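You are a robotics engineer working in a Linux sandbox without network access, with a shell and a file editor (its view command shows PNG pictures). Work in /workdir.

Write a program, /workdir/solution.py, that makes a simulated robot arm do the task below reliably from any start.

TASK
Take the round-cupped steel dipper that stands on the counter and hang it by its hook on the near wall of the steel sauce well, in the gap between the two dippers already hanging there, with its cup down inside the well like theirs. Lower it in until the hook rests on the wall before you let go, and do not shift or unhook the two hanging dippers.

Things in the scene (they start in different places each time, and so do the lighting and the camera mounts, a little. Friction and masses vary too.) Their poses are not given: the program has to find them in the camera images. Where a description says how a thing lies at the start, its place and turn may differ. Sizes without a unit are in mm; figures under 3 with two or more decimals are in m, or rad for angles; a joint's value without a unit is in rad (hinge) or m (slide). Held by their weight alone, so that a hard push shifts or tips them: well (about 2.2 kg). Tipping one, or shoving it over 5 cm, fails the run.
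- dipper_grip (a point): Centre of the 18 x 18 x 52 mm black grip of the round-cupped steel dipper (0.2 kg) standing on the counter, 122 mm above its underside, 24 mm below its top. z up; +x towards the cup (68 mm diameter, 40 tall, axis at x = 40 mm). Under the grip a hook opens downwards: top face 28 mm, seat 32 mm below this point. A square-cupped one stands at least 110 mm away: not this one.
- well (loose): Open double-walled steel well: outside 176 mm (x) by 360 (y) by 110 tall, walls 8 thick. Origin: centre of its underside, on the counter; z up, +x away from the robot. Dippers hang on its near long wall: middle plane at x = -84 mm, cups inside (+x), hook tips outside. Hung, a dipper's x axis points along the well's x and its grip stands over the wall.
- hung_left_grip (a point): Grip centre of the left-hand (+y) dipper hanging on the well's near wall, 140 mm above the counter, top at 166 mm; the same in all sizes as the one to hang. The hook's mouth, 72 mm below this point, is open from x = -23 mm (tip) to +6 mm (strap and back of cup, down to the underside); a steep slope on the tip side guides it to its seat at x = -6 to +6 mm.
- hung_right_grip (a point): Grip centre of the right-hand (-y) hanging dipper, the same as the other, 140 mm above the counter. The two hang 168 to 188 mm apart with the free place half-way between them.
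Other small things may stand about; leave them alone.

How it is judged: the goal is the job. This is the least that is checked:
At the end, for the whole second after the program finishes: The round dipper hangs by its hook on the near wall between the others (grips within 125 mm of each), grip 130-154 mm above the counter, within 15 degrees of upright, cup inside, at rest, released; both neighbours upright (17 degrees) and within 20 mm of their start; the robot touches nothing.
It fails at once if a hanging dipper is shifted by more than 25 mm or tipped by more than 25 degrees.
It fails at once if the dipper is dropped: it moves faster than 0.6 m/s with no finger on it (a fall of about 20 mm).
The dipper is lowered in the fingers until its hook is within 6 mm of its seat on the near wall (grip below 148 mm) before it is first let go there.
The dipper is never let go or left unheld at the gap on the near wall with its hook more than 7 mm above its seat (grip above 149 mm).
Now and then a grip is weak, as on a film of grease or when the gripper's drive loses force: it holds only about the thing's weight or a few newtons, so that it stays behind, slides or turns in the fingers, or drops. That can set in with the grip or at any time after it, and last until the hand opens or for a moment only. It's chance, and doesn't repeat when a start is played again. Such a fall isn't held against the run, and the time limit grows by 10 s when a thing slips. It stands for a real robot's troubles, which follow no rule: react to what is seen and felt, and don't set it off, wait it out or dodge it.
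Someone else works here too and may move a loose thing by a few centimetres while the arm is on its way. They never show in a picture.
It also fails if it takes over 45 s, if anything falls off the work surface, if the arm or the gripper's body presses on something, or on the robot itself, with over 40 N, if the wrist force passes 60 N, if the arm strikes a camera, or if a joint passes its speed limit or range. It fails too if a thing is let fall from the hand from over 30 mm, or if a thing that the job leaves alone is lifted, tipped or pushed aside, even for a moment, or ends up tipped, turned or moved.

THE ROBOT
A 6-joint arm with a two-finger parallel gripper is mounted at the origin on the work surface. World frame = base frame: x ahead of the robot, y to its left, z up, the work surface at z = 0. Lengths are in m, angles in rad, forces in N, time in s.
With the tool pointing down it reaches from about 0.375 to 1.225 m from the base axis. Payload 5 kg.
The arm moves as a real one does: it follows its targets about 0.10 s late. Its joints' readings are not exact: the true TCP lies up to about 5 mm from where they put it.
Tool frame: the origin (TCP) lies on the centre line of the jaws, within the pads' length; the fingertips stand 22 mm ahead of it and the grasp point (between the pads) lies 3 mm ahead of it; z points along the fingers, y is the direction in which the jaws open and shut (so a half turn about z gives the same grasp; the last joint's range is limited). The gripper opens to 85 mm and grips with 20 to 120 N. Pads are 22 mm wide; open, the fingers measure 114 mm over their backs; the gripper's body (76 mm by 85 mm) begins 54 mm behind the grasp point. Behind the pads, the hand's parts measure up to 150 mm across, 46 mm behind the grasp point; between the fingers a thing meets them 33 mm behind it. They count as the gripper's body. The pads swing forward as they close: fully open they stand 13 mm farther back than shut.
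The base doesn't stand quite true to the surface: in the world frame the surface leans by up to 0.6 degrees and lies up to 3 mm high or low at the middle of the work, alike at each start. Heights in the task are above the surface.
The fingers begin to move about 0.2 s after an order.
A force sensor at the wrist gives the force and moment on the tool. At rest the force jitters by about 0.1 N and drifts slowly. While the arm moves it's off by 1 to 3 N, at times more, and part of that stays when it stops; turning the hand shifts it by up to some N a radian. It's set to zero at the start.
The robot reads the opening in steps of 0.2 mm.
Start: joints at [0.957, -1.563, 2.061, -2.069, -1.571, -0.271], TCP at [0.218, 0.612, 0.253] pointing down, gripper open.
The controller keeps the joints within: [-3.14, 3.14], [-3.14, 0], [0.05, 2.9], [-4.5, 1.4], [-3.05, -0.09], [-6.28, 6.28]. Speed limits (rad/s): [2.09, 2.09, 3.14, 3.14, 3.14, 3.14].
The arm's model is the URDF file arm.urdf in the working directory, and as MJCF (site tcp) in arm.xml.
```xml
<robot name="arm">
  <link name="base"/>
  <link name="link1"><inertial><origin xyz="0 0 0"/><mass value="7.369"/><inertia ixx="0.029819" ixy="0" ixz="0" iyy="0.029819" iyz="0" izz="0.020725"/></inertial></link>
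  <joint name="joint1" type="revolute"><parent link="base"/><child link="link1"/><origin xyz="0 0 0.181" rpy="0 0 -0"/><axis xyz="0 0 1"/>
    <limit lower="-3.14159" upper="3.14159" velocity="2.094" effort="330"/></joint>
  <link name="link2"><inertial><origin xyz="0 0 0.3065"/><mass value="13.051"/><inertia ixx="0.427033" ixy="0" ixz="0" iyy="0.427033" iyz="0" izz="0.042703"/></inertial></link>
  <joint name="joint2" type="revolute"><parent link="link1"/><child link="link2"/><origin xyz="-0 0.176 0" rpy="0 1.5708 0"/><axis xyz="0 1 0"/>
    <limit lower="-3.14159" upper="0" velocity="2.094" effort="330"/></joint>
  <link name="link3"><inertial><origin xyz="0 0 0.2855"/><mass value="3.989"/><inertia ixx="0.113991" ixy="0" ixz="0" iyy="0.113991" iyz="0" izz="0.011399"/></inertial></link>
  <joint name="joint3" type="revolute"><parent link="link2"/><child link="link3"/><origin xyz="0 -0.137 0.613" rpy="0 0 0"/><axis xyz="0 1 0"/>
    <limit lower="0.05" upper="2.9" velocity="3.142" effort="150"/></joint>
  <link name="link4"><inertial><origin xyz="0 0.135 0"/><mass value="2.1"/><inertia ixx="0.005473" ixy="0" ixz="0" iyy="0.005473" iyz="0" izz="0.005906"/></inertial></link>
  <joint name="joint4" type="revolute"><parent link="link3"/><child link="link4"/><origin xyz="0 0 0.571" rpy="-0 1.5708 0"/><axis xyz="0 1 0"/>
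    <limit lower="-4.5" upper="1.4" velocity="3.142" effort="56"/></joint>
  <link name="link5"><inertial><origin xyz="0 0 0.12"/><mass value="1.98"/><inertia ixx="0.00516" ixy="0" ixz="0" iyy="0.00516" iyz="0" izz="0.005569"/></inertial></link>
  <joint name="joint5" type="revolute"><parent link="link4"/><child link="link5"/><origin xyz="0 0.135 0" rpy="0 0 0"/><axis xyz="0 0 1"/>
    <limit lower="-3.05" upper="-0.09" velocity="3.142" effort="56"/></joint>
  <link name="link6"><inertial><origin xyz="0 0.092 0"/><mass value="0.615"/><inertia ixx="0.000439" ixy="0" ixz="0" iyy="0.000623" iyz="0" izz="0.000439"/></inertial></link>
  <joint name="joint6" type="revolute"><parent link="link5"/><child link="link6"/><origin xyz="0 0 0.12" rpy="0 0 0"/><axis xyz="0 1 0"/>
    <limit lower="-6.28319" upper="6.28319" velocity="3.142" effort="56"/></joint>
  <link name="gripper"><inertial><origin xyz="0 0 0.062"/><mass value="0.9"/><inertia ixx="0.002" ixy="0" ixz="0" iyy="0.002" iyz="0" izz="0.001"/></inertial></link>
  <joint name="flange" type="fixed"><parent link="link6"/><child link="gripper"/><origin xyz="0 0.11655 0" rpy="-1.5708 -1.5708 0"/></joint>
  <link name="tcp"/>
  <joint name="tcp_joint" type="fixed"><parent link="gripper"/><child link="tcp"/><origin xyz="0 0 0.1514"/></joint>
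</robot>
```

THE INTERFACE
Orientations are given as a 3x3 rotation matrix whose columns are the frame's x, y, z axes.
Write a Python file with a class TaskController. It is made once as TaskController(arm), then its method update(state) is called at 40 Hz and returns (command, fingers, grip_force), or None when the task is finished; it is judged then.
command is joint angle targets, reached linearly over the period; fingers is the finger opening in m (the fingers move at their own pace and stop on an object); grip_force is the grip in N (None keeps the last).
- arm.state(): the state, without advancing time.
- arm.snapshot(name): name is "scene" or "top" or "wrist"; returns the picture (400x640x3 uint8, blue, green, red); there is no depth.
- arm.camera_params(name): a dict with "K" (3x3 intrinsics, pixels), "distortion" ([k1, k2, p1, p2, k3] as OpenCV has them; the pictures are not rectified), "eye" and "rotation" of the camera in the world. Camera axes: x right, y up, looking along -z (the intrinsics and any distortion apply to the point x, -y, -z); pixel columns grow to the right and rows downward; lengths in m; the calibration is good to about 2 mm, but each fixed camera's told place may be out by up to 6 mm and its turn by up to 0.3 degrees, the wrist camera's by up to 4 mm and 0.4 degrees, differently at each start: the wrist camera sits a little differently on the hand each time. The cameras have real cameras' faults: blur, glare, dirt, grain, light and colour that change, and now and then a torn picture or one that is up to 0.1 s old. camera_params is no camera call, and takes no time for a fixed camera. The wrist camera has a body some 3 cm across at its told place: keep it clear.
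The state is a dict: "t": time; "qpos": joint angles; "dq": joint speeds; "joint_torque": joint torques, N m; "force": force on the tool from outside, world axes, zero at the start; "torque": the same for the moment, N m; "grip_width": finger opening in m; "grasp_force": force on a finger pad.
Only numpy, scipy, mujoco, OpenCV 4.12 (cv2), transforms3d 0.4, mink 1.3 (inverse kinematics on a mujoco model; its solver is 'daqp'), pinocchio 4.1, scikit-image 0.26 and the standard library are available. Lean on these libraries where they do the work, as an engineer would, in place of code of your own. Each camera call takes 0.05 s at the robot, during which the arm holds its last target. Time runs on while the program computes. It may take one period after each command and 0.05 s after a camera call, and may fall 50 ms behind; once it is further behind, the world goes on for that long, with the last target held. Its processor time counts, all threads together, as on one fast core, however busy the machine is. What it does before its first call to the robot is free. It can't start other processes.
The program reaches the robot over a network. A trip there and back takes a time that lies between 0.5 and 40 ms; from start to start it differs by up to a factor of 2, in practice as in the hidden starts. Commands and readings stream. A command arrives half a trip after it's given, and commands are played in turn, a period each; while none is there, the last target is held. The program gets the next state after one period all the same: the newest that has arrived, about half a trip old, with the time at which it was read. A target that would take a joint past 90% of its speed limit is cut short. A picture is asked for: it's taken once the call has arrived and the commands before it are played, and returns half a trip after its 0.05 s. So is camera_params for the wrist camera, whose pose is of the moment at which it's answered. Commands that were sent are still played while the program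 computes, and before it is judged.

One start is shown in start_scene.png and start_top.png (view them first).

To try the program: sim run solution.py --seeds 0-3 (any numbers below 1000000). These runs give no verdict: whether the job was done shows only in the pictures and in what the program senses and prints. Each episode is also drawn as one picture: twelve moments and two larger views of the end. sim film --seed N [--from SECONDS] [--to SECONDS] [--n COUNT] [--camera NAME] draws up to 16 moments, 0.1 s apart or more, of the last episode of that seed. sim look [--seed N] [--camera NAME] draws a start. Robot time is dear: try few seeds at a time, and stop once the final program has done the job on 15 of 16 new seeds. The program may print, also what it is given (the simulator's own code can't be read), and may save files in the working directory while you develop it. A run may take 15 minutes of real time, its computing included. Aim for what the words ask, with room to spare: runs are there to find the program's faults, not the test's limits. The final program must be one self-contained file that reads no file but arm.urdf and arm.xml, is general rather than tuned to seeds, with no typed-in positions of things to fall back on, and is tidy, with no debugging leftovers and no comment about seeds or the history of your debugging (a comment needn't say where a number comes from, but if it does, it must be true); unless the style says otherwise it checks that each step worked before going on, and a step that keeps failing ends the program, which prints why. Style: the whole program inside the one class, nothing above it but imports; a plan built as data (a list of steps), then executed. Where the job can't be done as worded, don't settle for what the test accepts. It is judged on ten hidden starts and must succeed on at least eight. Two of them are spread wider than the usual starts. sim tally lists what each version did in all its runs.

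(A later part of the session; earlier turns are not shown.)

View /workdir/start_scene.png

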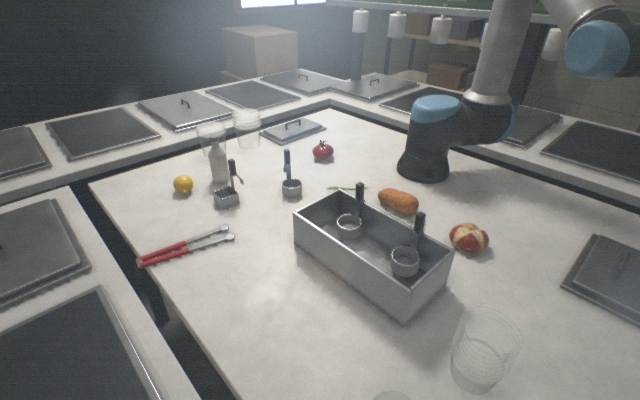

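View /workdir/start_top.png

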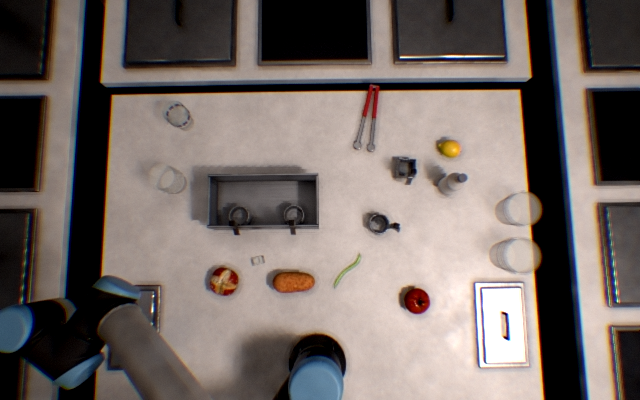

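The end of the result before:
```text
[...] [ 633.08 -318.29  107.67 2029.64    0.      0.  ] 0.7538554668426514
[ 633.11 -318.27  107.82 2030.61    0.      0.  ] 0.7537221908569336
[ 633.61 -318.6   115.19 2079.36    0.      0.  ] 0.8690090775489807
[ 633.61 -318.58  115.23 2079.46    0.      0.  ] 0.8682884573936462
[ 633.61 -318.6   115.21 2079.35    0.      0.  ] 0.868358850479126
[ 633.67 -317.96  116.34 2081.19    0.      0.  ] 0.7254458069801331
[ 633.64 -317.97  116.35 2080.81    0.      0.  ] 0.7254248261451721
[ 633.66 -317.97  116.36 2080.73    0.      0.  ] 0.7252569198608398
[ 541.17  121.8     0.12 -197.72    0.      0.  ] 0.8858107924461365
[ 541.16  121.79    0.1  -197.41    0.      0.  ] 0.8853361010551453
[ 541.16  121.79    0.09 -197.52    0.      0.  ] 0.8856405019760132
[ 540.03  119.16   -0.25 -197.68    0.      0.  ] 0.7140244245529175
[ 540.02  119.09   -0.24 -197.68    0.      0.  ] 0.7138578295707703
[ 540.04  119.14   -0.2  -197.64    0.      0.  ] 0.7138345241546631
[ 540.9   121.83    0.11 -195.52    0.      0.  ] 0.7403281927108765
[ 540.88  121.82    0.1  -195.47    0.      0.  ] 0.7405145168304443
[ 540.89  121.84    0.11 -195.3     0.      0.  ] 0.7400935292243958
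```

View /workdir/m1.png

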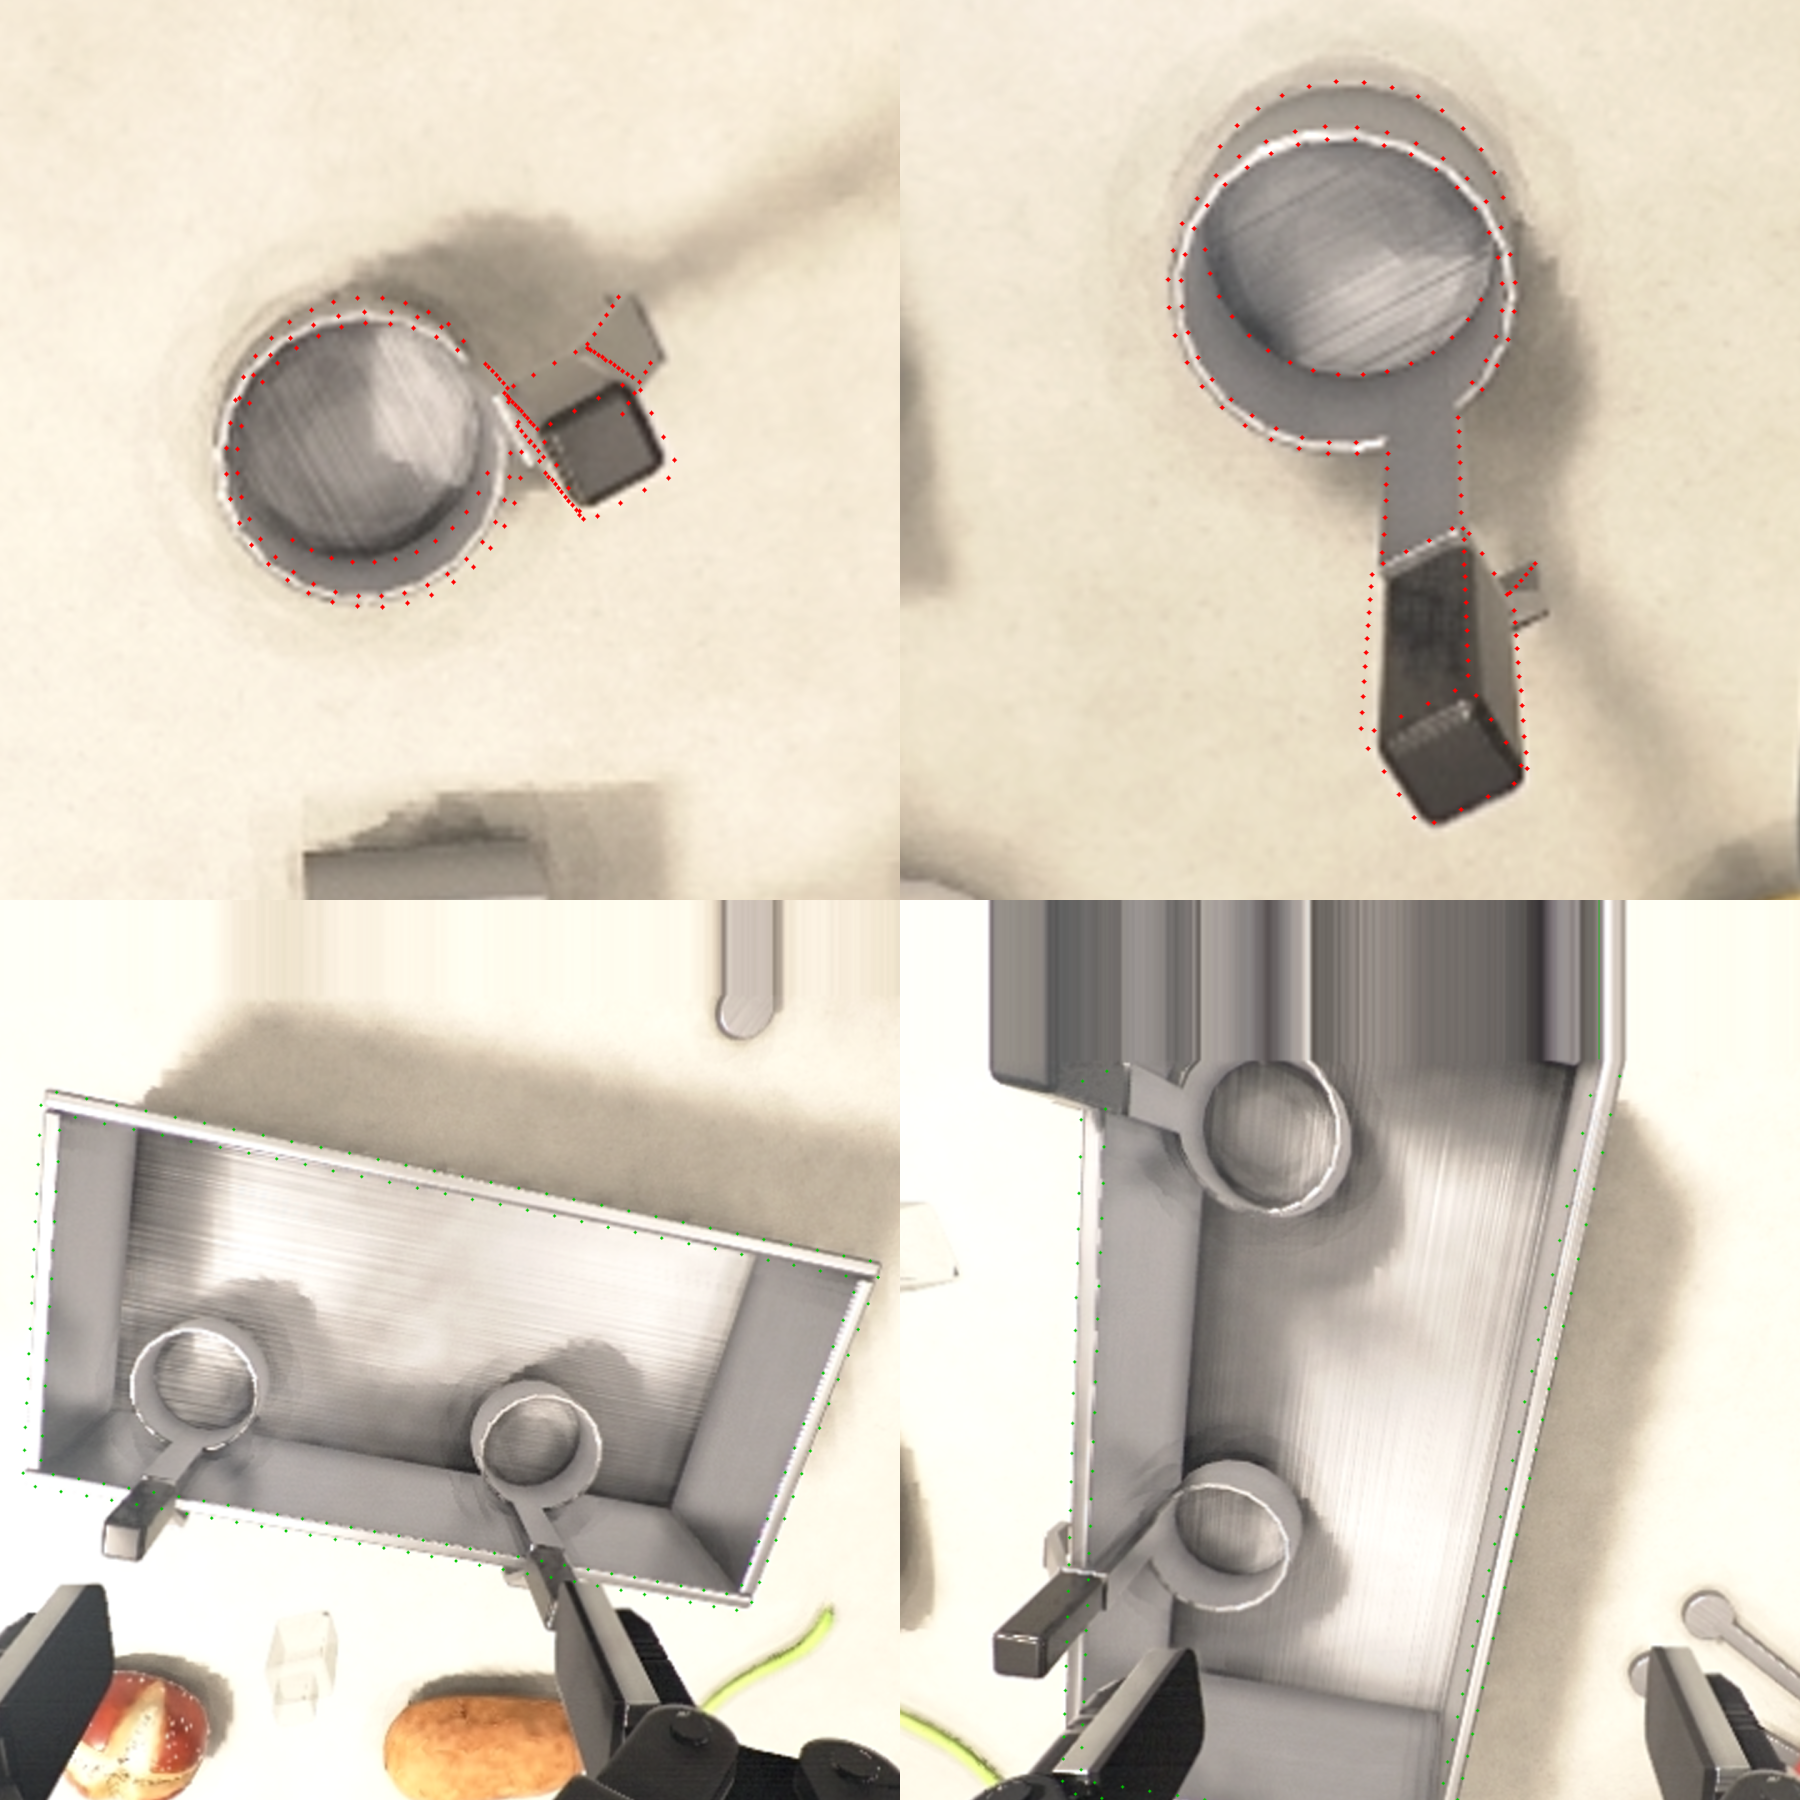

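```bash
cd /workdir; cat > solution.py <<'E'
import cv2
import mink
import mujoco
import numpy as np
from scipy.ndimage import maximum_filter
from scipy.spatial.transform import Rotation


class TaskController:
    """Hangs the round dipper on the well's near wall, between the two that hang there.

    Things are found by fitting edge models to the pictures: roughly with the fixed cameras, then
    closely with the wrist camera. The jaws close along the dipper's x axis, so the pads fix the
    hook's place across the wall. The seat is found by feel.

    A pose is (x, y, z, yaw, pitch, roll). Steps are generators that yield one command a period.
    """

    class StepFailed(Exception):
        """A step's check did not hold; `resume` names the step to go on from, if not the plan's."""

        def __init__(self, reason, resume=None):
            super().__init__(reason)
            self.resume = resume

    PERIOD = 0.025
    TRIES = 4                   # failures of one step that end the program

    STANDING = 0.122            # grip centre above the dipper's underside
    SEATED = 0.142              # grip centre above the counter, hook on the wall
    WALL = -0.084               # middle plane of the near wall, in the well's frame
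    FLOOR = 0.006               # the well's floor above the counter
    CUP = 0.040                 # cup axis from the grip
    GRIP_WIDTH = 0.018
    GRASP_RISE = 0.006          # TCP above the grip centre
    CARRY = 0.312               # grip height at which the cup clears the hanging dippers
    LANE = -0.010               # grip's x in the well's frame when passing the hanging dippers

    WIDE, NARROW = 0.085, 0.044
    GRIP_FORCE = 80.0
    MATCH = 0.5                 # least score of a fit in the wrist camera

    def __init__(self, arm):
        cv2.setNumThreads(1)
        self.arm = arm
        self.robot = mink.Configuration(mujoco.MjModel.from_xml_path("arm.xml"))
        self.tcp_task = mink.FrameTask("tcp", "site", position_cost=1.0, orientation_cost=0.5)
        self.limits = [mink.ConfigurationLimit(self.robot.model)]
        self.rng = np.random.default_rng(0)
        self.build_models()

        self.state = self.joints = self.target = None
        self.opening = self.WIDE
        self.carrying = False
        self.mount_error = np.zeros(3)
        self.well = self.dipper = self.gap = self.held = None
        self.candidates = []

        # name, action, step to go on from if it fails
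        self.plan = [
            ("calibrate", self.calibrate, "calibrate"),
            ("survey", self.survey, "survey"),
            ("measure gap", self.measure_gap, "measure gap"),
            ("identify", self.identify, "identify"),
            ("aim", self.aim, "identify"),
            ("grasp", self.grasp, "aim"),
            ("lift", self.lift, "aim"),
            ("carry", self.carry, "carry"),
            ("enter", self.enter, "carry"),
            ("seat", self.seat, "carry"),
            ("release", self.release, "release"),
            ("confirm", self.confirm, "confirm"),
        ]
        self.commands = self.execute()

    def update(self, state):
        self.state = state
        if self.joints is None:
            self.joints = np.array(state["qpos"])
            self.target = self.tool()
        return next(self.commands, None)

    def execute(self):
        names = [name for name, _, _ in self.plan]
        failures = dict.fromkeys(names, 0)
        index = 0
        while index < len(self.plan):
            name, action, fallback = self.plan[index]
            try:
                yield from action()
                index += 1
            except self.StepFailed as failure:
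                failures[name] += 1
                print(f"{self.state['t']:.1f} s: {name} failed: {failure}")
                if failures[name] == self.TRIES:
                    print(f"Giving up: {name} keeps failing.")
                    return
                index = names.index(failure.resume or fallback)
        print(f"{self.state['t']:.1f} s: the dipper hangs in the gap.")

    # ------------------------------------------------------------------ steps

    def calibrate(self):
        """Find how far the wrist camera is from its told place by where it sees the finger pads."""
        yield from self.wait(0.05)
        views = self.reframe([self.take_view("wrist") for _ in range(2)], *self.tool())
        span = np.arange(-0.005, 0.0051, 0.001)
        start = self.peaks(self.pad_model, [span, span, span, 0, 0, 0], views[:1], 1.5, 1)[0]
        pose, score = self.refine(self.pad_model, start, [0.001, 0.001, 0.001, 0, 0, 0], views)
        if score < 0.7:
            raise self.StepFailed("the wrist camera does not show the finger pads")
        self.mount_error = pose[:3]

    def survey(self):
        """Find the well and likely dippers with the fixed cameras, anywhere in reach ahead."""
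        yield from self.wait(0.05)
        views = [self.take_view("top"), self.take_view("scene")]
        self.well, score = self.find_well(self.well_model, views, [0.62, 0.05, 0, 0, 0, 0], (0.27, 0.4, 0.7), 0.015)
        if score < 0.4:
            raise self.StepFailed("no well in sight")
        fits = self.find_dippers(views, (0.6, 0, self.STANDING), (0.33, 0.6), 8, 1)
        self.candidates = [pose for pose, _ in fits]

    def measure_gap(self):
        """Find the free place on the wall: half-way between the hanging dippers."""
        yield from self.move(self.to_world(self.well, [-0.05, 0, 0.33]), self.pointing_down(self.well[3]))
        views = yield from self.look()
        self.locate_well(views)
        views = self.reframe(views, self.well[:3], self.rotation(self.well))
        ys = np.arange(-0.14, 0.1401, 0.002)
        poses = np.array([[self.WALL + 0.004, y, 0.14, 0, 0.07, 0] for y in ys])
        scores = self.score(self.dipper_model, poses, views, 1.5)
        apart = ys[:, None] - ys
        pairs = np.where((apart > 0.16) & (apart < 0.2), scores[:, None] + scores, -np.inf)
        fits = [self.refine(self.dipper_model, poses[i], [0.002, 0.002, 0.002, 0.04, 0.02, 0.01], views)
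                for i in np.unravel_index(pairs.argmax(), pairs.shape)]
        if min(score for _, score in fits) < 0.35:
            raise self.StepFailed("the two hanging dippers are not both in sight")
        self.gap = np.mean([pose[1] for pose, _ in fits])

    def identify(self):
        """Look closely at the next likely place, and check that the cup there is round."""
        if not self.candidates:
            raise self.StepFailed("no round dipper in sight")
        guess = self.candidates[0]
        yield from self.rise(0.27)
        yield from self.move(guess[:3] + [0, 0, 0.16], self.grasp_rotation(guess))
        views = yield from self.look()
        if not self.locate_dipper(views, guess, 0.08):
            self.candidates = self.candidates[1:] + [guess]
            raise self.StepFailed("the thing here is not the round dipper")
        self.candidates[0] = self.dipper

    def aim(self):
        """Centre the open jaws just above the grip."""
        yield from self.rise(self.dipper[2] + 0.075)
        self.opening = self.WIDE
        for _ in range(3):
            guess = self.dipper
            yield from self.move(guess[:3] + [0, 0, 0.075], self.grasp_rotation(guess))
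            views = yield from self.look()
            if not self.locate_dipper(views, guess, 0.06):
                raise self.StepFailed("lost sight of the dipper")
            if np.linalg.norm((self.dipper - guess)[:2]) < 0.012:
                return
        raise self.StepFailed("the dipper does not stay in one place")

    def grasp(self):
        rotation = self.grasp_rotation(self.dipper)
        self.opening = self.NARROW
        yield from self.move(self.dipper[:3] + [0, 0, 0.055], rotation)
        yield from self.wait(0.3)
        beside_wall = abs(self.outside_well(self.dipper[:3])) < 0.05
        rise = self.GRASP_RISE + (0.010 if beside_wall else 0)
        yield from self.move(self.dipper[:3] + [0, 0, rise], rotation, speed=0.06, guard=8)
        views = yield from self.look()
        pose, score = self.refine(self.cup_model, self.dipper, [0.002, 0.002, 0.002, 0, 0, 0], views)
        if score < 0.7 * self.MATCH or np.linalg.norm((pose - self.dipper)[:2]) > 0.006:
            raise self.StepFailed("the dipper is no longer between the jaws")
        self.opening = 0.0
        yield from self.wait(0.8)
        if abs(self.state["grip_width"] - self.GRIP_WIDTH) > 0.004:
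            yield from self.let_go()
            raise self.StepFailed("the jaws did not close on the grip")
        self.hand_in_dipper = self.rotation(self.dipper).T @ rotation
        self.held = np.array([0, 0, -rise, 0, 0, 0])
        self.carrying = True

    def lift(self):
        """Lift a little, and see that the dipper came along before taking it higher."""
        start, before = self.target[0], self.held[2]
        yield from self.move(start + [0, 0, 0.018], speed=0.08)
        views = yield from self.look()
        if not self.locate_held(views) or before - self.held[2] > 0.007:
            yield from self.move(start + [0, 0, np.clip(before - self.held[2], 0, 0.018)], speed=0.05)
            yield from self.let_go()
            raise self.StepFailed("the dipper slid in the fingers")

    def carry(self):
        """Bring the dipper over the middle of the well, level with the gap."""
        yield from self.rise(self.well[2] + self.CARRY - self.held[2])
        yield from self.move(*self.placing(self.LANE - self.WALL, self.CARRY), speed=0.35)
        views = yield from self.look()
        self.check_hold(views)
        self.locate_well(views)

    def enter(self):
        """Lower the cup into the well, until the hook's tip is just above the wall."""
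        yield from self.move(*self.placing(0.03, self.CARRY - 0.02))
        yield from self.move(*self.placing(0.018, self.SEATED + 0.055), speed=0.15, guard=8)
        views = yield from self.look()
        self.check_hold(views)
        before = self.well
        self.locate_well(views)
        if np.linalg.norm((self.well - before)[:2]) > 0.012:
            raise self.StepFailed("the well has moved")

    def seat(self):
        """Take the wall into the hook's mouth, then sink, yielding sideways, until the wall bears."""
        yield from self.move(*self.placing(0.008, self.SEATED + 0.048), guard=8)
        yield from self.move(*self.placing(0.008, self.SEATED + 0.030), speed=0.05, guard=8)
        yield from self.move(*self.placing(0.001, self.SEATED + 0.020), speed=0.03, guard=8)
        yield from self.wait(0.2)
        zero = yield from self.mean_force(0.1)
        across = self.rotation(self.well)[:, 0]
        seat_height = self.placing(0, self.SEATED)[0][2]
        while True:
            position, rotation = self.target
            force = self.state["force"] - zero
            side = force @ across
            if force[2] > 4 and abs(side) < 0.5 * force[2]:
                break
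            if position[2] < seat_height - 0.015 or np.linalg.norm(force) > 25:
                raise self.StepFailed("the hook did not find its seat")
            give = np.clip(0.003 * (side - np.clip(side, -1.5, 1.5)), -0.008, 0.008)
            sink = 0.010 if abs(side) < 3 and force[2] < 4 else 0
            yield from self.step_to(position + (give * across - [0, 0, sink]) * self.PERIOD, rotation)
        contact = self.tool()[0][2]
        yield from self.step_to(np.r_[position[:2], contact], rotation)
        yield from self.wait(0.2)
        print('seat', contact - seat_height, self.state["force"] - zero)
        if contact - seat_height > 0.010:
            raise self.StepFailed("the dipper stopped above its seat")

    def release(self):
        yield from self.let_go()
        if self.state["grip_width"] < self.NARROW - 0.008:
            raise self.StepFailed("the jaws did not open")
        yield from self.rise(self.well[2] + self.SEATED + 0.11)

    def confirm(self):
        self.opening = self.WIDE
        yield from self.wait(0.4)
        views = yield from self.look()
        if not self.hangs(views):
            raise self.StepFailed("the dipper is not seen hanging in the gap")

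    # ------------------------------------------------------------------ geometry

    @staticmethod
    def rotation(pose):
        return Rotation.from_euler("ZYX", np.asarray(pose)[..., 3:]).as_matrix()

    def to_world(self, pose, point):
        return pose[:3] + self.rotation(pose) @ point

    def pointing_down(self, yaw):
        return self.rotation([0, 0, 0, yaw, 0, np.pi])

    def outside_well(self, point):
        """Distance outside the middle of the well's walls, seen from above; negative inside."""
        local = (point - self.well[:3]) @ self.rotation(self.well)
        return max(abs(local[0]) - 0.084, abs(local[1]) - 0.176)

    def grasp_rotation(self, dipper):
        """Of the two grasps with the jaws along the dipper's x, the one nearer the hand's present turn."""
        options = [self.pointing_down(dipper[3] + turn) for turn in (np.pi / 2, -np.pi / 2)]
        return max(options, key=lambda option: option[:, 0] @ self.target[1][:, 0])

    def placing(self, inward, height):
        """Tool pose that puts the held dipper upright at the gap, its grip `inward` of the wall."""
        frame = self.rotation(self.well) @ self.rotation(self.held).T
        grip = self.to_world(self.well, [self.WALL + inward, self.gap, height])
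        return grip - frame @ self.held[:3], frame @ self.hand_in_dipper

    # ------------------------------------------------------------------ motion

    def tool(self):
        """Position and rotation of the TCP, as the joints read."""
        self.robot.update(np.array(self.state["qpos"]))
        pose = self.robot.get_transform_frame_to_world("tcp", "site")
        return pose.translation().copy(), pose.rotation().as_matrix()

    def tick(self):
        yield self.joints, self.opening, self.GRIP_FORCE
        if self.carrying and self.state["grip_width"] < self.GRIP_WIDTH - 0.007:
            self.carrying = False
            raise self.StepFailed("the dipper fell from the fingers", "identify")

    def wait(self, seconds):
        for _ in range(round(seconds / self.PERIOD)):
            yield from self.tick()

    def mean_force(self, seconds):
        readings = []
        for _ in range(round(seconds / self.PERIOD)):
            yield from self.tick()
            readings.append(self.state["force"])
        return np.mean(readings, axis=0)

    def step_to(self, position, rotation):
        self.robot.update(self.joints)
        self.tcp_task.set_target(mink.SE3.from_rotation_and_translation(mink.SO3.from_matrix(rotation), position))
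        for _ in range(2):
            velocity = mink.solve_ik(self.robot, [self.tcp_task], self.PERIOD, "daqp", 1e-6, limits=self.limits)
            self.robot.integrate_inplace(velocity, self.PERIOD)
        self.joints, self.target = self.robot.q, (position, rotation)
        yield from self.tick()

    def move(self, position, rotation=None, speed=0.45, guard=None):
        """Straight minimum-jerk move at up to `speed`; a change of force over `guard` stops it."""
        start, start_rotation = self.target
        rotation = start_rotation if rotation is None else rotation
        turn = Rotation.from_matrix(rotation @ start_rotation.T).as_rotvec()
        distance, angle = np.linalg.norm(position - start), np.linalg.norm(turn)
        duration = max(1.875 * distance / speed, 1.875 * angle / 1.7, np.sqrt(5.8 * distance / 2.0), 0.2)
        zero = np.array(self.state["force"])
        for u in np.linspace(0, 1, int(duration / self.PERIOD) + 2)[1:]:
            s = u ** 3 * (10 - 15 * u + 6 * u * u)
            yield from self.step_to(start + s * (position - start),
                                    Rotation.from_rotvec(s * turn).as_matrix() @ start_rotation)
            if guard and np.linalg.norm(self.state["force"] - zero) > guard:
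                yield from self.step_to(*self.tool())
                raise self.StepFailed("touched something on the way")

    def rise(self, height):
        if self.target[0][2] < height - 0.002:
            yield from self.move(np.r_[self.target[0][:2], height], speed=0.35)

    def let_go(self):
        self.carrying, self.opening = False, self.NARROW
        yield from self.wait(0.6)

    # ------------------------------------------------------------------ finding things

    def look(self):
        """Let the arm settle and take two wrist views, with what the hand hides masked out."""
        yield from self.wait(0.3)
        views = [self.take_view("wrist") for _ in range(2)]
        half = self.state["grip_width"] / 2
        tip = 0.023 - 0.013 * (2 * half / self.WIDE) ** 2
        for side in (-1, 1):
            self.hide(views, *self.tool(), [-0.012, side * (half - 0.001), -0.04], [0.012, side * (half + 0.012), tip])
            self.hide(views, *self.tool(), [-0.02, side * 0.01, -0.07], [0.02, side * (half + 0.03), tip - 0.042])
        return views

    def locate_well(self, views):
        fit = self.refine(self.well_model, self.well, [0.004, 0.004, 0.003, 0.015, 0, 0], views)
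        wider = self.find_well(self.well_model, views[:1], self.well, (0.06, 0.06, 0.2), 0.008)
        wider = self.refine(self.well_model, wider[0], [0.001, 0.001, 0.002, 0.005, 0, 0], views, (1, 0, 0, 0))
        pose, score = max(fit, wider, key=lambda f: f[1])
        if score < 0.35:
            raise self.StepFailed("the well is not in sight")
        self.well = pose

    def locate_dipper(self, views, guess, reach):
        """Update the standing dipper's pose; False if no round cup stands within `reach` of the guess."""
        centre = self.to_world(guess, [self.CUP, 0, 0])
        starts = [guess] + [pose for pose, _ in self.find_dippers(views[:1], centre, (reach, reach), 3, 2.5)[:1]]
        pose, score = max((self.refine(self.dipper_model, start, [0.002, 0.002, 0.003, 0.04, 0, 0], views)
                           for start in starts), key=lambda f: f[1])
        if min(score, self.score(self.cup_model, pose, views)[0]) < self.MATCH:
            return False
        self.dipper = pose
        return True

    def locate_held(self, views):
        """Update how the dipper has slid and turned between the pads; False if its cup is not there."""
        position, rotation = self.tool()
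        frame = rotation @ self.hand_in_dipper.T
        local = self.reframe(views, position, frame)
        axes = [0, self.held[1], np.arange(-0.05, 0.005, 0.003), 0, 0, np.arange(-0.4, 0.41, 0.025)]
        starts = [self.held, *self.peaks(self.cup_model, axes, local[:1], 2.5, 1)]
        pose, score = max((self.refine(self.dipper_model, start, [0.001, 0.002, 0.003, 0, 0, 0.02], local)
                           for start in starts), key=lambda f: f[1])
        print('held', np.round(pose*1e3,1), score)
        if score < 0.3:
            return False
        self.held = pose * [0, 1, 1, 0, 0, 1]
        self.hide(views, position + frame @ pose[:3], frame @ self.rotation(pose),
                  [0.004, -0.034, -0.122], [0.076, 0.034, -0.08])
        return True

    def check_hold(self, views):
        if not self.locate_held(views):
            raise self.StepFailed("the dipper is not seen in the fingers")

    def hangs(self, views):
        views = self.reframe(views, self.well[:3], self.rotation(self.well))
        start = [self.WALL + 0.004, self.gap, 0.14, 0, 0.07, 0]
        pose, score = self.refine(self.dipper_model, start, [0.002, 0.004, 0.003, 0.05, 0.03, 0.02], views)
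        print('hangs', np.round(pose*1e3,1), self.gap, score)
        return score > 0.4 and abs(pose[0] - self.WALL) < 0.015 and abs(pose[2] - 0.14) < 0.01

    def find_well(self, model, views, guess, reach, step):
        """Best fit within `reach` (x, y, yaw) of the guess, as (pose, score)."""
        xs, ys, yaws = (centre + np.arange(-r, r + 1e-6, s) for centre, r, s
                        in zip(np.array(guess)[[0, 1, 3]], reach, (step, step, 5 * step)))
        starts = self.peaks(model[::4], [xs, ys, guess[2], yaws, 0, 0], views, 3, 3)
        return max((self.refine(model, start, [0.005, 0.005, 0.002, 0.03, 0, 0], views) for start in starts),
                   key=lambda f: f[1])

    def find_dippers(self, views, centre, reach, count, blur):
        """Upright dippers with their cups within `reach` (x, y) of a centre, best first, as (pose, score)."""
        xs, ys = (c + np.arange(-r, r + 1e-6, 0.004) for c, r in zip(centre, reach))
        cups = self.peaks(self.rim_model, [xs - self.CUP, ys, centre[2], 0, 0, 0], views[:1], blur, 10 * count)
        yaws = np.linspace(-np.pi, np.pi, 90, endpoint=False)
        turns = np.outer(yaws, np.eye(6)[3])
        turns[:, :2] = self.CUP * np.c_[1 - np.cos(yaws), -np.sin(yaws)]
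        starts = []
        for cup in cups:
            if self.outside_well(cup[:3] + [self.CUP, 0, 0]) > 0.02:
                scores = self.score(self.dipper_model, cup + turns, views, blur)
                best = np.flatnonzero(scores == maximum_filter(scores, 5, mode="wrap"))
                starts += [(cup + turns[i], scores[i]) for i in best]
        starts.sort(key=lambda f: -f[1])
        fits = [self.refine(self.dipper_model, start, [0.003, 0.003, 0.002, 0.06, 0, 0], views, (blur, 1, 1, 0, 0, 0))
                for start, _ in starts[:2 * count]]
        distinct = []
        for pose, score in sorted(fits, key=lambda f: -f[1]):
            if all(np.linalg.norm((pose - other)[:2]) > 0.06 for other, _ in distinct):
                distinct.append((pose, score))
        return distinct

    # ------------------------------------------------------------------ edge models

    @staticmethod
    def line(a, b, face1, face2, step):
        """Samples of a straight edge: point, the piece of edge it stands for, normals of the two faces."""
        a, b = np.array(a, float), np.array(b, float)
        n = max(2, round(np.linalg.norm(b - a) / step))
        return [[a + (b - a) * (i + 0.5) / n, (b - a) / n, face1, face2] for i in range(n)]

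    def box(self, low, high, step):
        corner, axes, edges = np.array([low, high], float), np.eye(3), []
        for k in range(3):
            i, j = (k + 1) % 3, (k + 2) % 3
            for si, sj in np.ndindex(2, 2):
                ends = corner.copy()
                ends[:, i], ends[:, j] = corner[si, i], corner[sj, j]
                edges += self.line(*ends, axes[i] * (2 * si - 1), axes[j] * (2 * sj - 1), step)
        return edges

    def build_models(self):
        """The dipper (about its grip centre), the well and the open pads (tool frame), laid out in mm."""
        x, y, z = np.eye(3)
        rim, cup = [], []
        for angle in np.linspace(-np.pi, np.pi, 36, endpoint=False) + np.pi / 36:
            out = np.cos(angle) * x + np.sin(angle) * y
            along = np.cross(z, out) * 2 * np.pi / 36
            if abs(angle) < 2.85:
                rim.append([40 * x + 33.5 * out - 82 * z, 33.5 * along, z, z])
                cup.append([40 * x + 31 * out - 82 * z, 31 * along, z, z])
            cup.append([40 * x + 33.5 * out - 122 * z, 33.5 * along, out, out])
            cup.append([40 * x + 31 * out - 119 * z, 31 * along, -out, -out])
        handle = self.box([-8.4, -8.4, -28], [8.4, 8.4, 23.5], 4.5)
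        for side in (-1, 1):
            handle += self.line([7.5, 8 * side, -82], [7.5, 8 * side, -32], x, side * y, 7)
            handle += self.line([-9, 8 * side, -32], [-25, 8 * side, -72], 0.4 * z - x, side * y, 7)

        well = self.box([-88, -180, 0], [88, 180, 110], 12)
        corners = np.array([[-80, -172, 0], [80, -172, 0], [80, 172, 0], [-80, 172, 0]])
        for a, b in zip(corners, np.roll(corners, -1, axis=0)):
            inward = np.cross(z, b - a) / np.linalg.norm(b - a)
            well += self.line(a + 110 * z, b + 110 * z, z, z, 12)
            well += self.line(a + 6 * z, b + 6 * z, inward - 0.1 * z, inward - 0.1 * z, 12)

        pads = []
        for side in (-1, 1):
            pads += self.line([8.9, 43 * side, 9], [8.9, 49 * side, 9], -z, -z, 0.6)
            pads += self.line([8, 42.6 * side, 9], [-8, 42.6 * side, 9], -z, -z, 1.2)
            pads += self.line([-11, 42.6 * side, 5], [-11, 42.6 * side, -20], -z, -z, 1.2)

        scale = np.array([1e-3, 1e-3, 1, 1])[:, None]
        self.rim_model, self.cup_model, self.dipper_model, self.well_model, self.pad_model = (
            (np.array(edges, float) * scale).astype(np.float32)
            for edges in (rim, rim + cup, rim + cup + handle, well, pads))

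    # ------------------------------------------------------------------ fitting models to pictures

    def take_view(self, name):
        picture, camera = self.arm.snapshot(name), dict(self.arm.camera_params(name))
        if name == "wrist":
            camera["eye"] = camera["eye"] - self.tool()[1] @ self.mount_error
        return self.make_view(picture, camera)

    @staticmethod
    def make_view(picture, camera):
        """A rectified picture as a field of edge directions (angle doubled), evened out for contrast."""
        K = np.array(camera["K"], float)
        grey = cv2.cvtColor(picture, cv2.COLOR_BGR2GRAY).astype(np.float32)
        grey = cv2.undistort(np.log(cv2.GaussianBlur(grey, (0, 0), 0.7) + 25), K, np.array(camera["distortion"]))
        gx, gy = cv2.Scharr(grey, -1, 1, 0), cv2.Scharr(grey, -1, 0, 1)
        power = gx * gx + gy * gy
        grain = 6 * np.median(power[::4, ::4]) + 0.03
        field = np.dstack([gx * gx - gy * gy, 2 * gx * gy])
        field /= (0.5 * power + 0.5 * cv2.GaussianBlur(power, (0, 0), 2.0) + grain)[..., None]
        return {"K": K, "eye": np.array(camera["eye"], float), "axes": np.array(camera["rotation"]) * [1, -1, -1],
                "fields": {0: field}, "seen": np.ones_like(grey)}

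    @staticmethod
    def reframe(views, origin, rotation):
        """The same views with their cameras given in another frame."""
        return [dict(view, eye=(view["eye"] - origin) @ rotation, axes=rotation.T @ view["axes"]) for view in views]

    def hide(self, views, origin, rotation, low, high):
        """Mark the part of the views that a box in the given frame covers as unseen."""
        corners = np.array(np.meshgrid(*zip(low, high))).reshape(3, -1).T
        for view in self.reframe(views, origin, rotation):
            pixels = (corners - view["eye"]) @ view["axes"] @ view["K"].T
            cv2.fillConvexPoly(view["seen"], cv2.convexHull((pixels[:, :2] / pixels[:, 2:]).astype(np.int32)), 0)

    def project(self, model, poses, view):
        """For each pose and edge sample: its pixel, its piece of edge in pixels, whether it faces the camera."""
        rotations, offsets = self.rotation(poses), poses[:, :3] - view["eye"]
        to_image = view["K"] @ view["axes"].T
        linear = (to_image @ rotations).astype(np.float32).transpose(1, 0, 2)
        points = linear @ model[:, 0].T + (to_image @ offsets.T).astype(np.float32)[..., None]
        pieces = linear @ model[:, 1].T
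        depth = np.maximum(points[2], 0.01)
        u, v = points[:2] / depth
        du, dv = (pieces[0] - u * pieces[2]) / depth, (pieces[1] - v * pieces[2]) / depth
        eyes = -np.einsum("mij,mi->mj", rotations, offsets).astype(np.float32)
        facing = [eyes @ model[:, k].T > np.sum(model[:, 0] * model[:, k], axis=1) for k in (2, 3)]
        return u, v, du, dv, facing[0] | facing[1]

    def score(self, model, poses, views, blur=0):
        """For each pose, how well the model's visible edges agree with the pictures' (0 none, about 1 all)."""
        poses, total = np.atleast_2d(poses), 0
        if len(poses) > 1000:
            return np.concatenate([self.score(model, part, views, blur)
                                   for part in np.array_split(poses, len(poses) // 500)])
        for view in views:
            if blur not in view["fields"]:
                view["fields"][blur] = cv2.GaussianBlur(view["fields"][0], (0, 0), blur)
            u, v, du, dv, facing = self.project(model, poses, view)
            field = cv2.remap(view["fields"][blur], u, v, cv2.INTER_LINEAR)
            seen = cv2.remap(view["seen"], u, v, cv2.INTER_NEAREST)
            length = np.sqrt(du * du + dv * dv) + 1e-6
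            match = (field[..., 0] * (dv * dv - du * du) - field[..., 1] * 2 * du * dv) / length
            total = total + (match * facing * seen).sum(1) / ((length * facing * (0.1 + 0.9 * seen)).sum(1) + 1e-6)
        return total / len(views)

    def peaks(self, model, axes, views, blur, count):
        """The best local maxima of the score on a grid of poses, given as the values of each coordinate."""
        grid = np.stack(np.meshgrid(*axes, indexing="ij"), axis=-1).astype(float)
        scores = self.score(model, grid.reshape(-1, 6), views, blur).reshape(grid.shape[:-1])
        is_peak = scores == maximum_filter(scores, 3)
        return grid[is_peak][np.argsort(-scores[is_peak])[:count]]

    def refine(self, model, pose, spread, views, blurs=(2.5, 1.5, 1.5, 1, 1, 0, 0, 0), samples=100):
        """Cross-entropy search about a pose, from blurred edges to sharp ones; returns (pose, score)."""
        free = np.flatnonzero(spread)
        pose, covariance = np.array(pose, float), np.diag(np.array(spread, float)[free] ** 2)
        for blur in blurs:
            poses = np.tile(pose, (samples, 1))
            poses[1:, free] += self.rng.standard_normal((samples - 1, len(free))) @ np.linalg.cholesky(covariance).T
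            best = poses[np.argsort(-self.score(model, poses, views, blur))[:samples // 10]]
            steps = (best - pose)[:, free]
            covariance = 0.25 * covariance + 0.75 * steps.T @ steps / len(steps)
            pose = best[:samples // 20].mean(axis=0)
        return pose, float(self.score(model, pose, views)[0])
E
cat > dev/wrap.py <<'E'

import pickle, sys
_Base = TaskController
class _Arm:
    def __init__(s, arm, owner): s.arm=arm; s.o=owner
    def state(s): return s.arm.state()
    def snapshot(s,n): s.im=s.arm.snapshot(n); return s.im
    def camera_params(s,n):
        c=s.arm.camera_params(n); o=s.o
        o.pics.append(dict(name=n,im=s.im,cam=c,step=o.cur,state=o.state,tool=o.tool(),mount=o.mount_error,well=o.well,dipper=o.dipper,held=o.held,gap=o.gap,hid=getattr(o,'hand_in_dipper',None)))
        return c
class TaskController(_Base):
    def __init__(s, arm):
        s.pics=[]; s.tr=[]; s.cur=None
        super().__init__(_Arm(arm,s))
        np.set_printoptions(precision=1,suppress=True,linewidth=200)
        def w(n,f):
            def g():
                s.cur=n; yield from f()
                x={'calibrate':lambda:s.mount_error,'survey':lambda:s.well[:4],'measure gap':lambda:np.r_[s.well[:4],s.gap],'identify':lambda:s.dipper[:4],'aim':lambda:s.dipper[:4],'carry':lambda:s.well[:4],'enter':lambda:s.well[:4],'grasp':lambda:np.array([s.state['grip_width'],s.state['grasp_force']/1e3])}.get(n)
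                print('%.1f'%s.state['t'],n,x()*1e3 if x else '')
            return g
        s.plan=[(n,w(n,f),*r) for n,f,*r in s.plan]
    def save(s):
        pickle.dump((s.pics,s.tr),open('data/run_%.4f.pkl'%([p for p in s.pics if p['name']=='top'][0]['cam']['eye'][0]),'wb'))
        print('log %.4f'%([p for p in s.pics if p['name']=='top'][0]['cam']['eye'][0]))
    def update(s,st):
        try: r=super().update(st)
        except Exception: s.save(); raise
        s.tr.append((s.cur,st,s.target[0],s.opening))
        if r is None: s.save()
        return r
E
cat > dev/run.sh <<'E'
cd /workdir; cat solution.py dev/wrap.py > dev/logged.py; sim run dev/logged.py --seeds $1
E
sh dev/run.sh 0
```

```text
seed 0: ran (30.49 s, 2.18 s of it while the program computed)
  peaks (forces smoothed over 0.04 s; joint_speed as a share of its limit): {'wrist_N': 5.17, 'joint_speed': 0.68}
  printed:
    0.1 calibrate [-2.2  1.1 -1.7]
    0.2 survey [ 544.1  121.1    6.9 -196.6]
    3.7 measure gap [ 540.9  121.8   -0.8 -197.5   21.9]
    6.2 identify [ 633.8 -317.2  123.6 2034.6]
    7.2 aim [ 635.  -317.1  123.6 2047.8]
    10.8 grasp [17.1 78.1]
    held [  1.7  -0.7 -10.7   0.    0.   12.6] 0.7836011052131653
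    11.5 lift 
    held [  1.8   1.2 -13.1   0.    0.    4.1] 0.665273904800415
    15.4 carry [ 542.8  118.3    0.3 -190.1]
    held [  1.5   0.7 -13.    0.    0.    5.7] 0.6725113391876221
    17.5 s: enter failed: the well has moved
    held [  1.8   1.1 -13.    0.    0.    3.3] 0.6403833627700806
    19.1 carry [ 549.2  150.7    0.4 -189.6]
    held [  0.5  -0.7 -11.    0.    0.   14.7] 0.7232271432876587
    21.2 s: enter failed: the well has moved
    held [  1.6   0.9 -12.6   0.    0.    5.8] 0.680251955986023
    22.9 carry [ 543.2  120.9   -0.3 -196.9]
    held [  1.1  -0.1 -12.    0.    0.   10.2] 0.6886206865310669
    25.1 s: enter failed: the well has moved
    held [  1.7   0.9 -12.8   0.    0.    5.2] 0.6610324382781982
    26.8 carry [ 549.1  149.5    1.  -191.8]
    held [  0.6  -0.6 -11.3   0.    0.   14.1] 0.7190908193588257
    28.9 s: enter failed: the well has moved
    Giving up: enter keeps failing.
    log 0.3715
seed 0 drawn, picture: /workdir/pics/film_14_0.png
1 run
```

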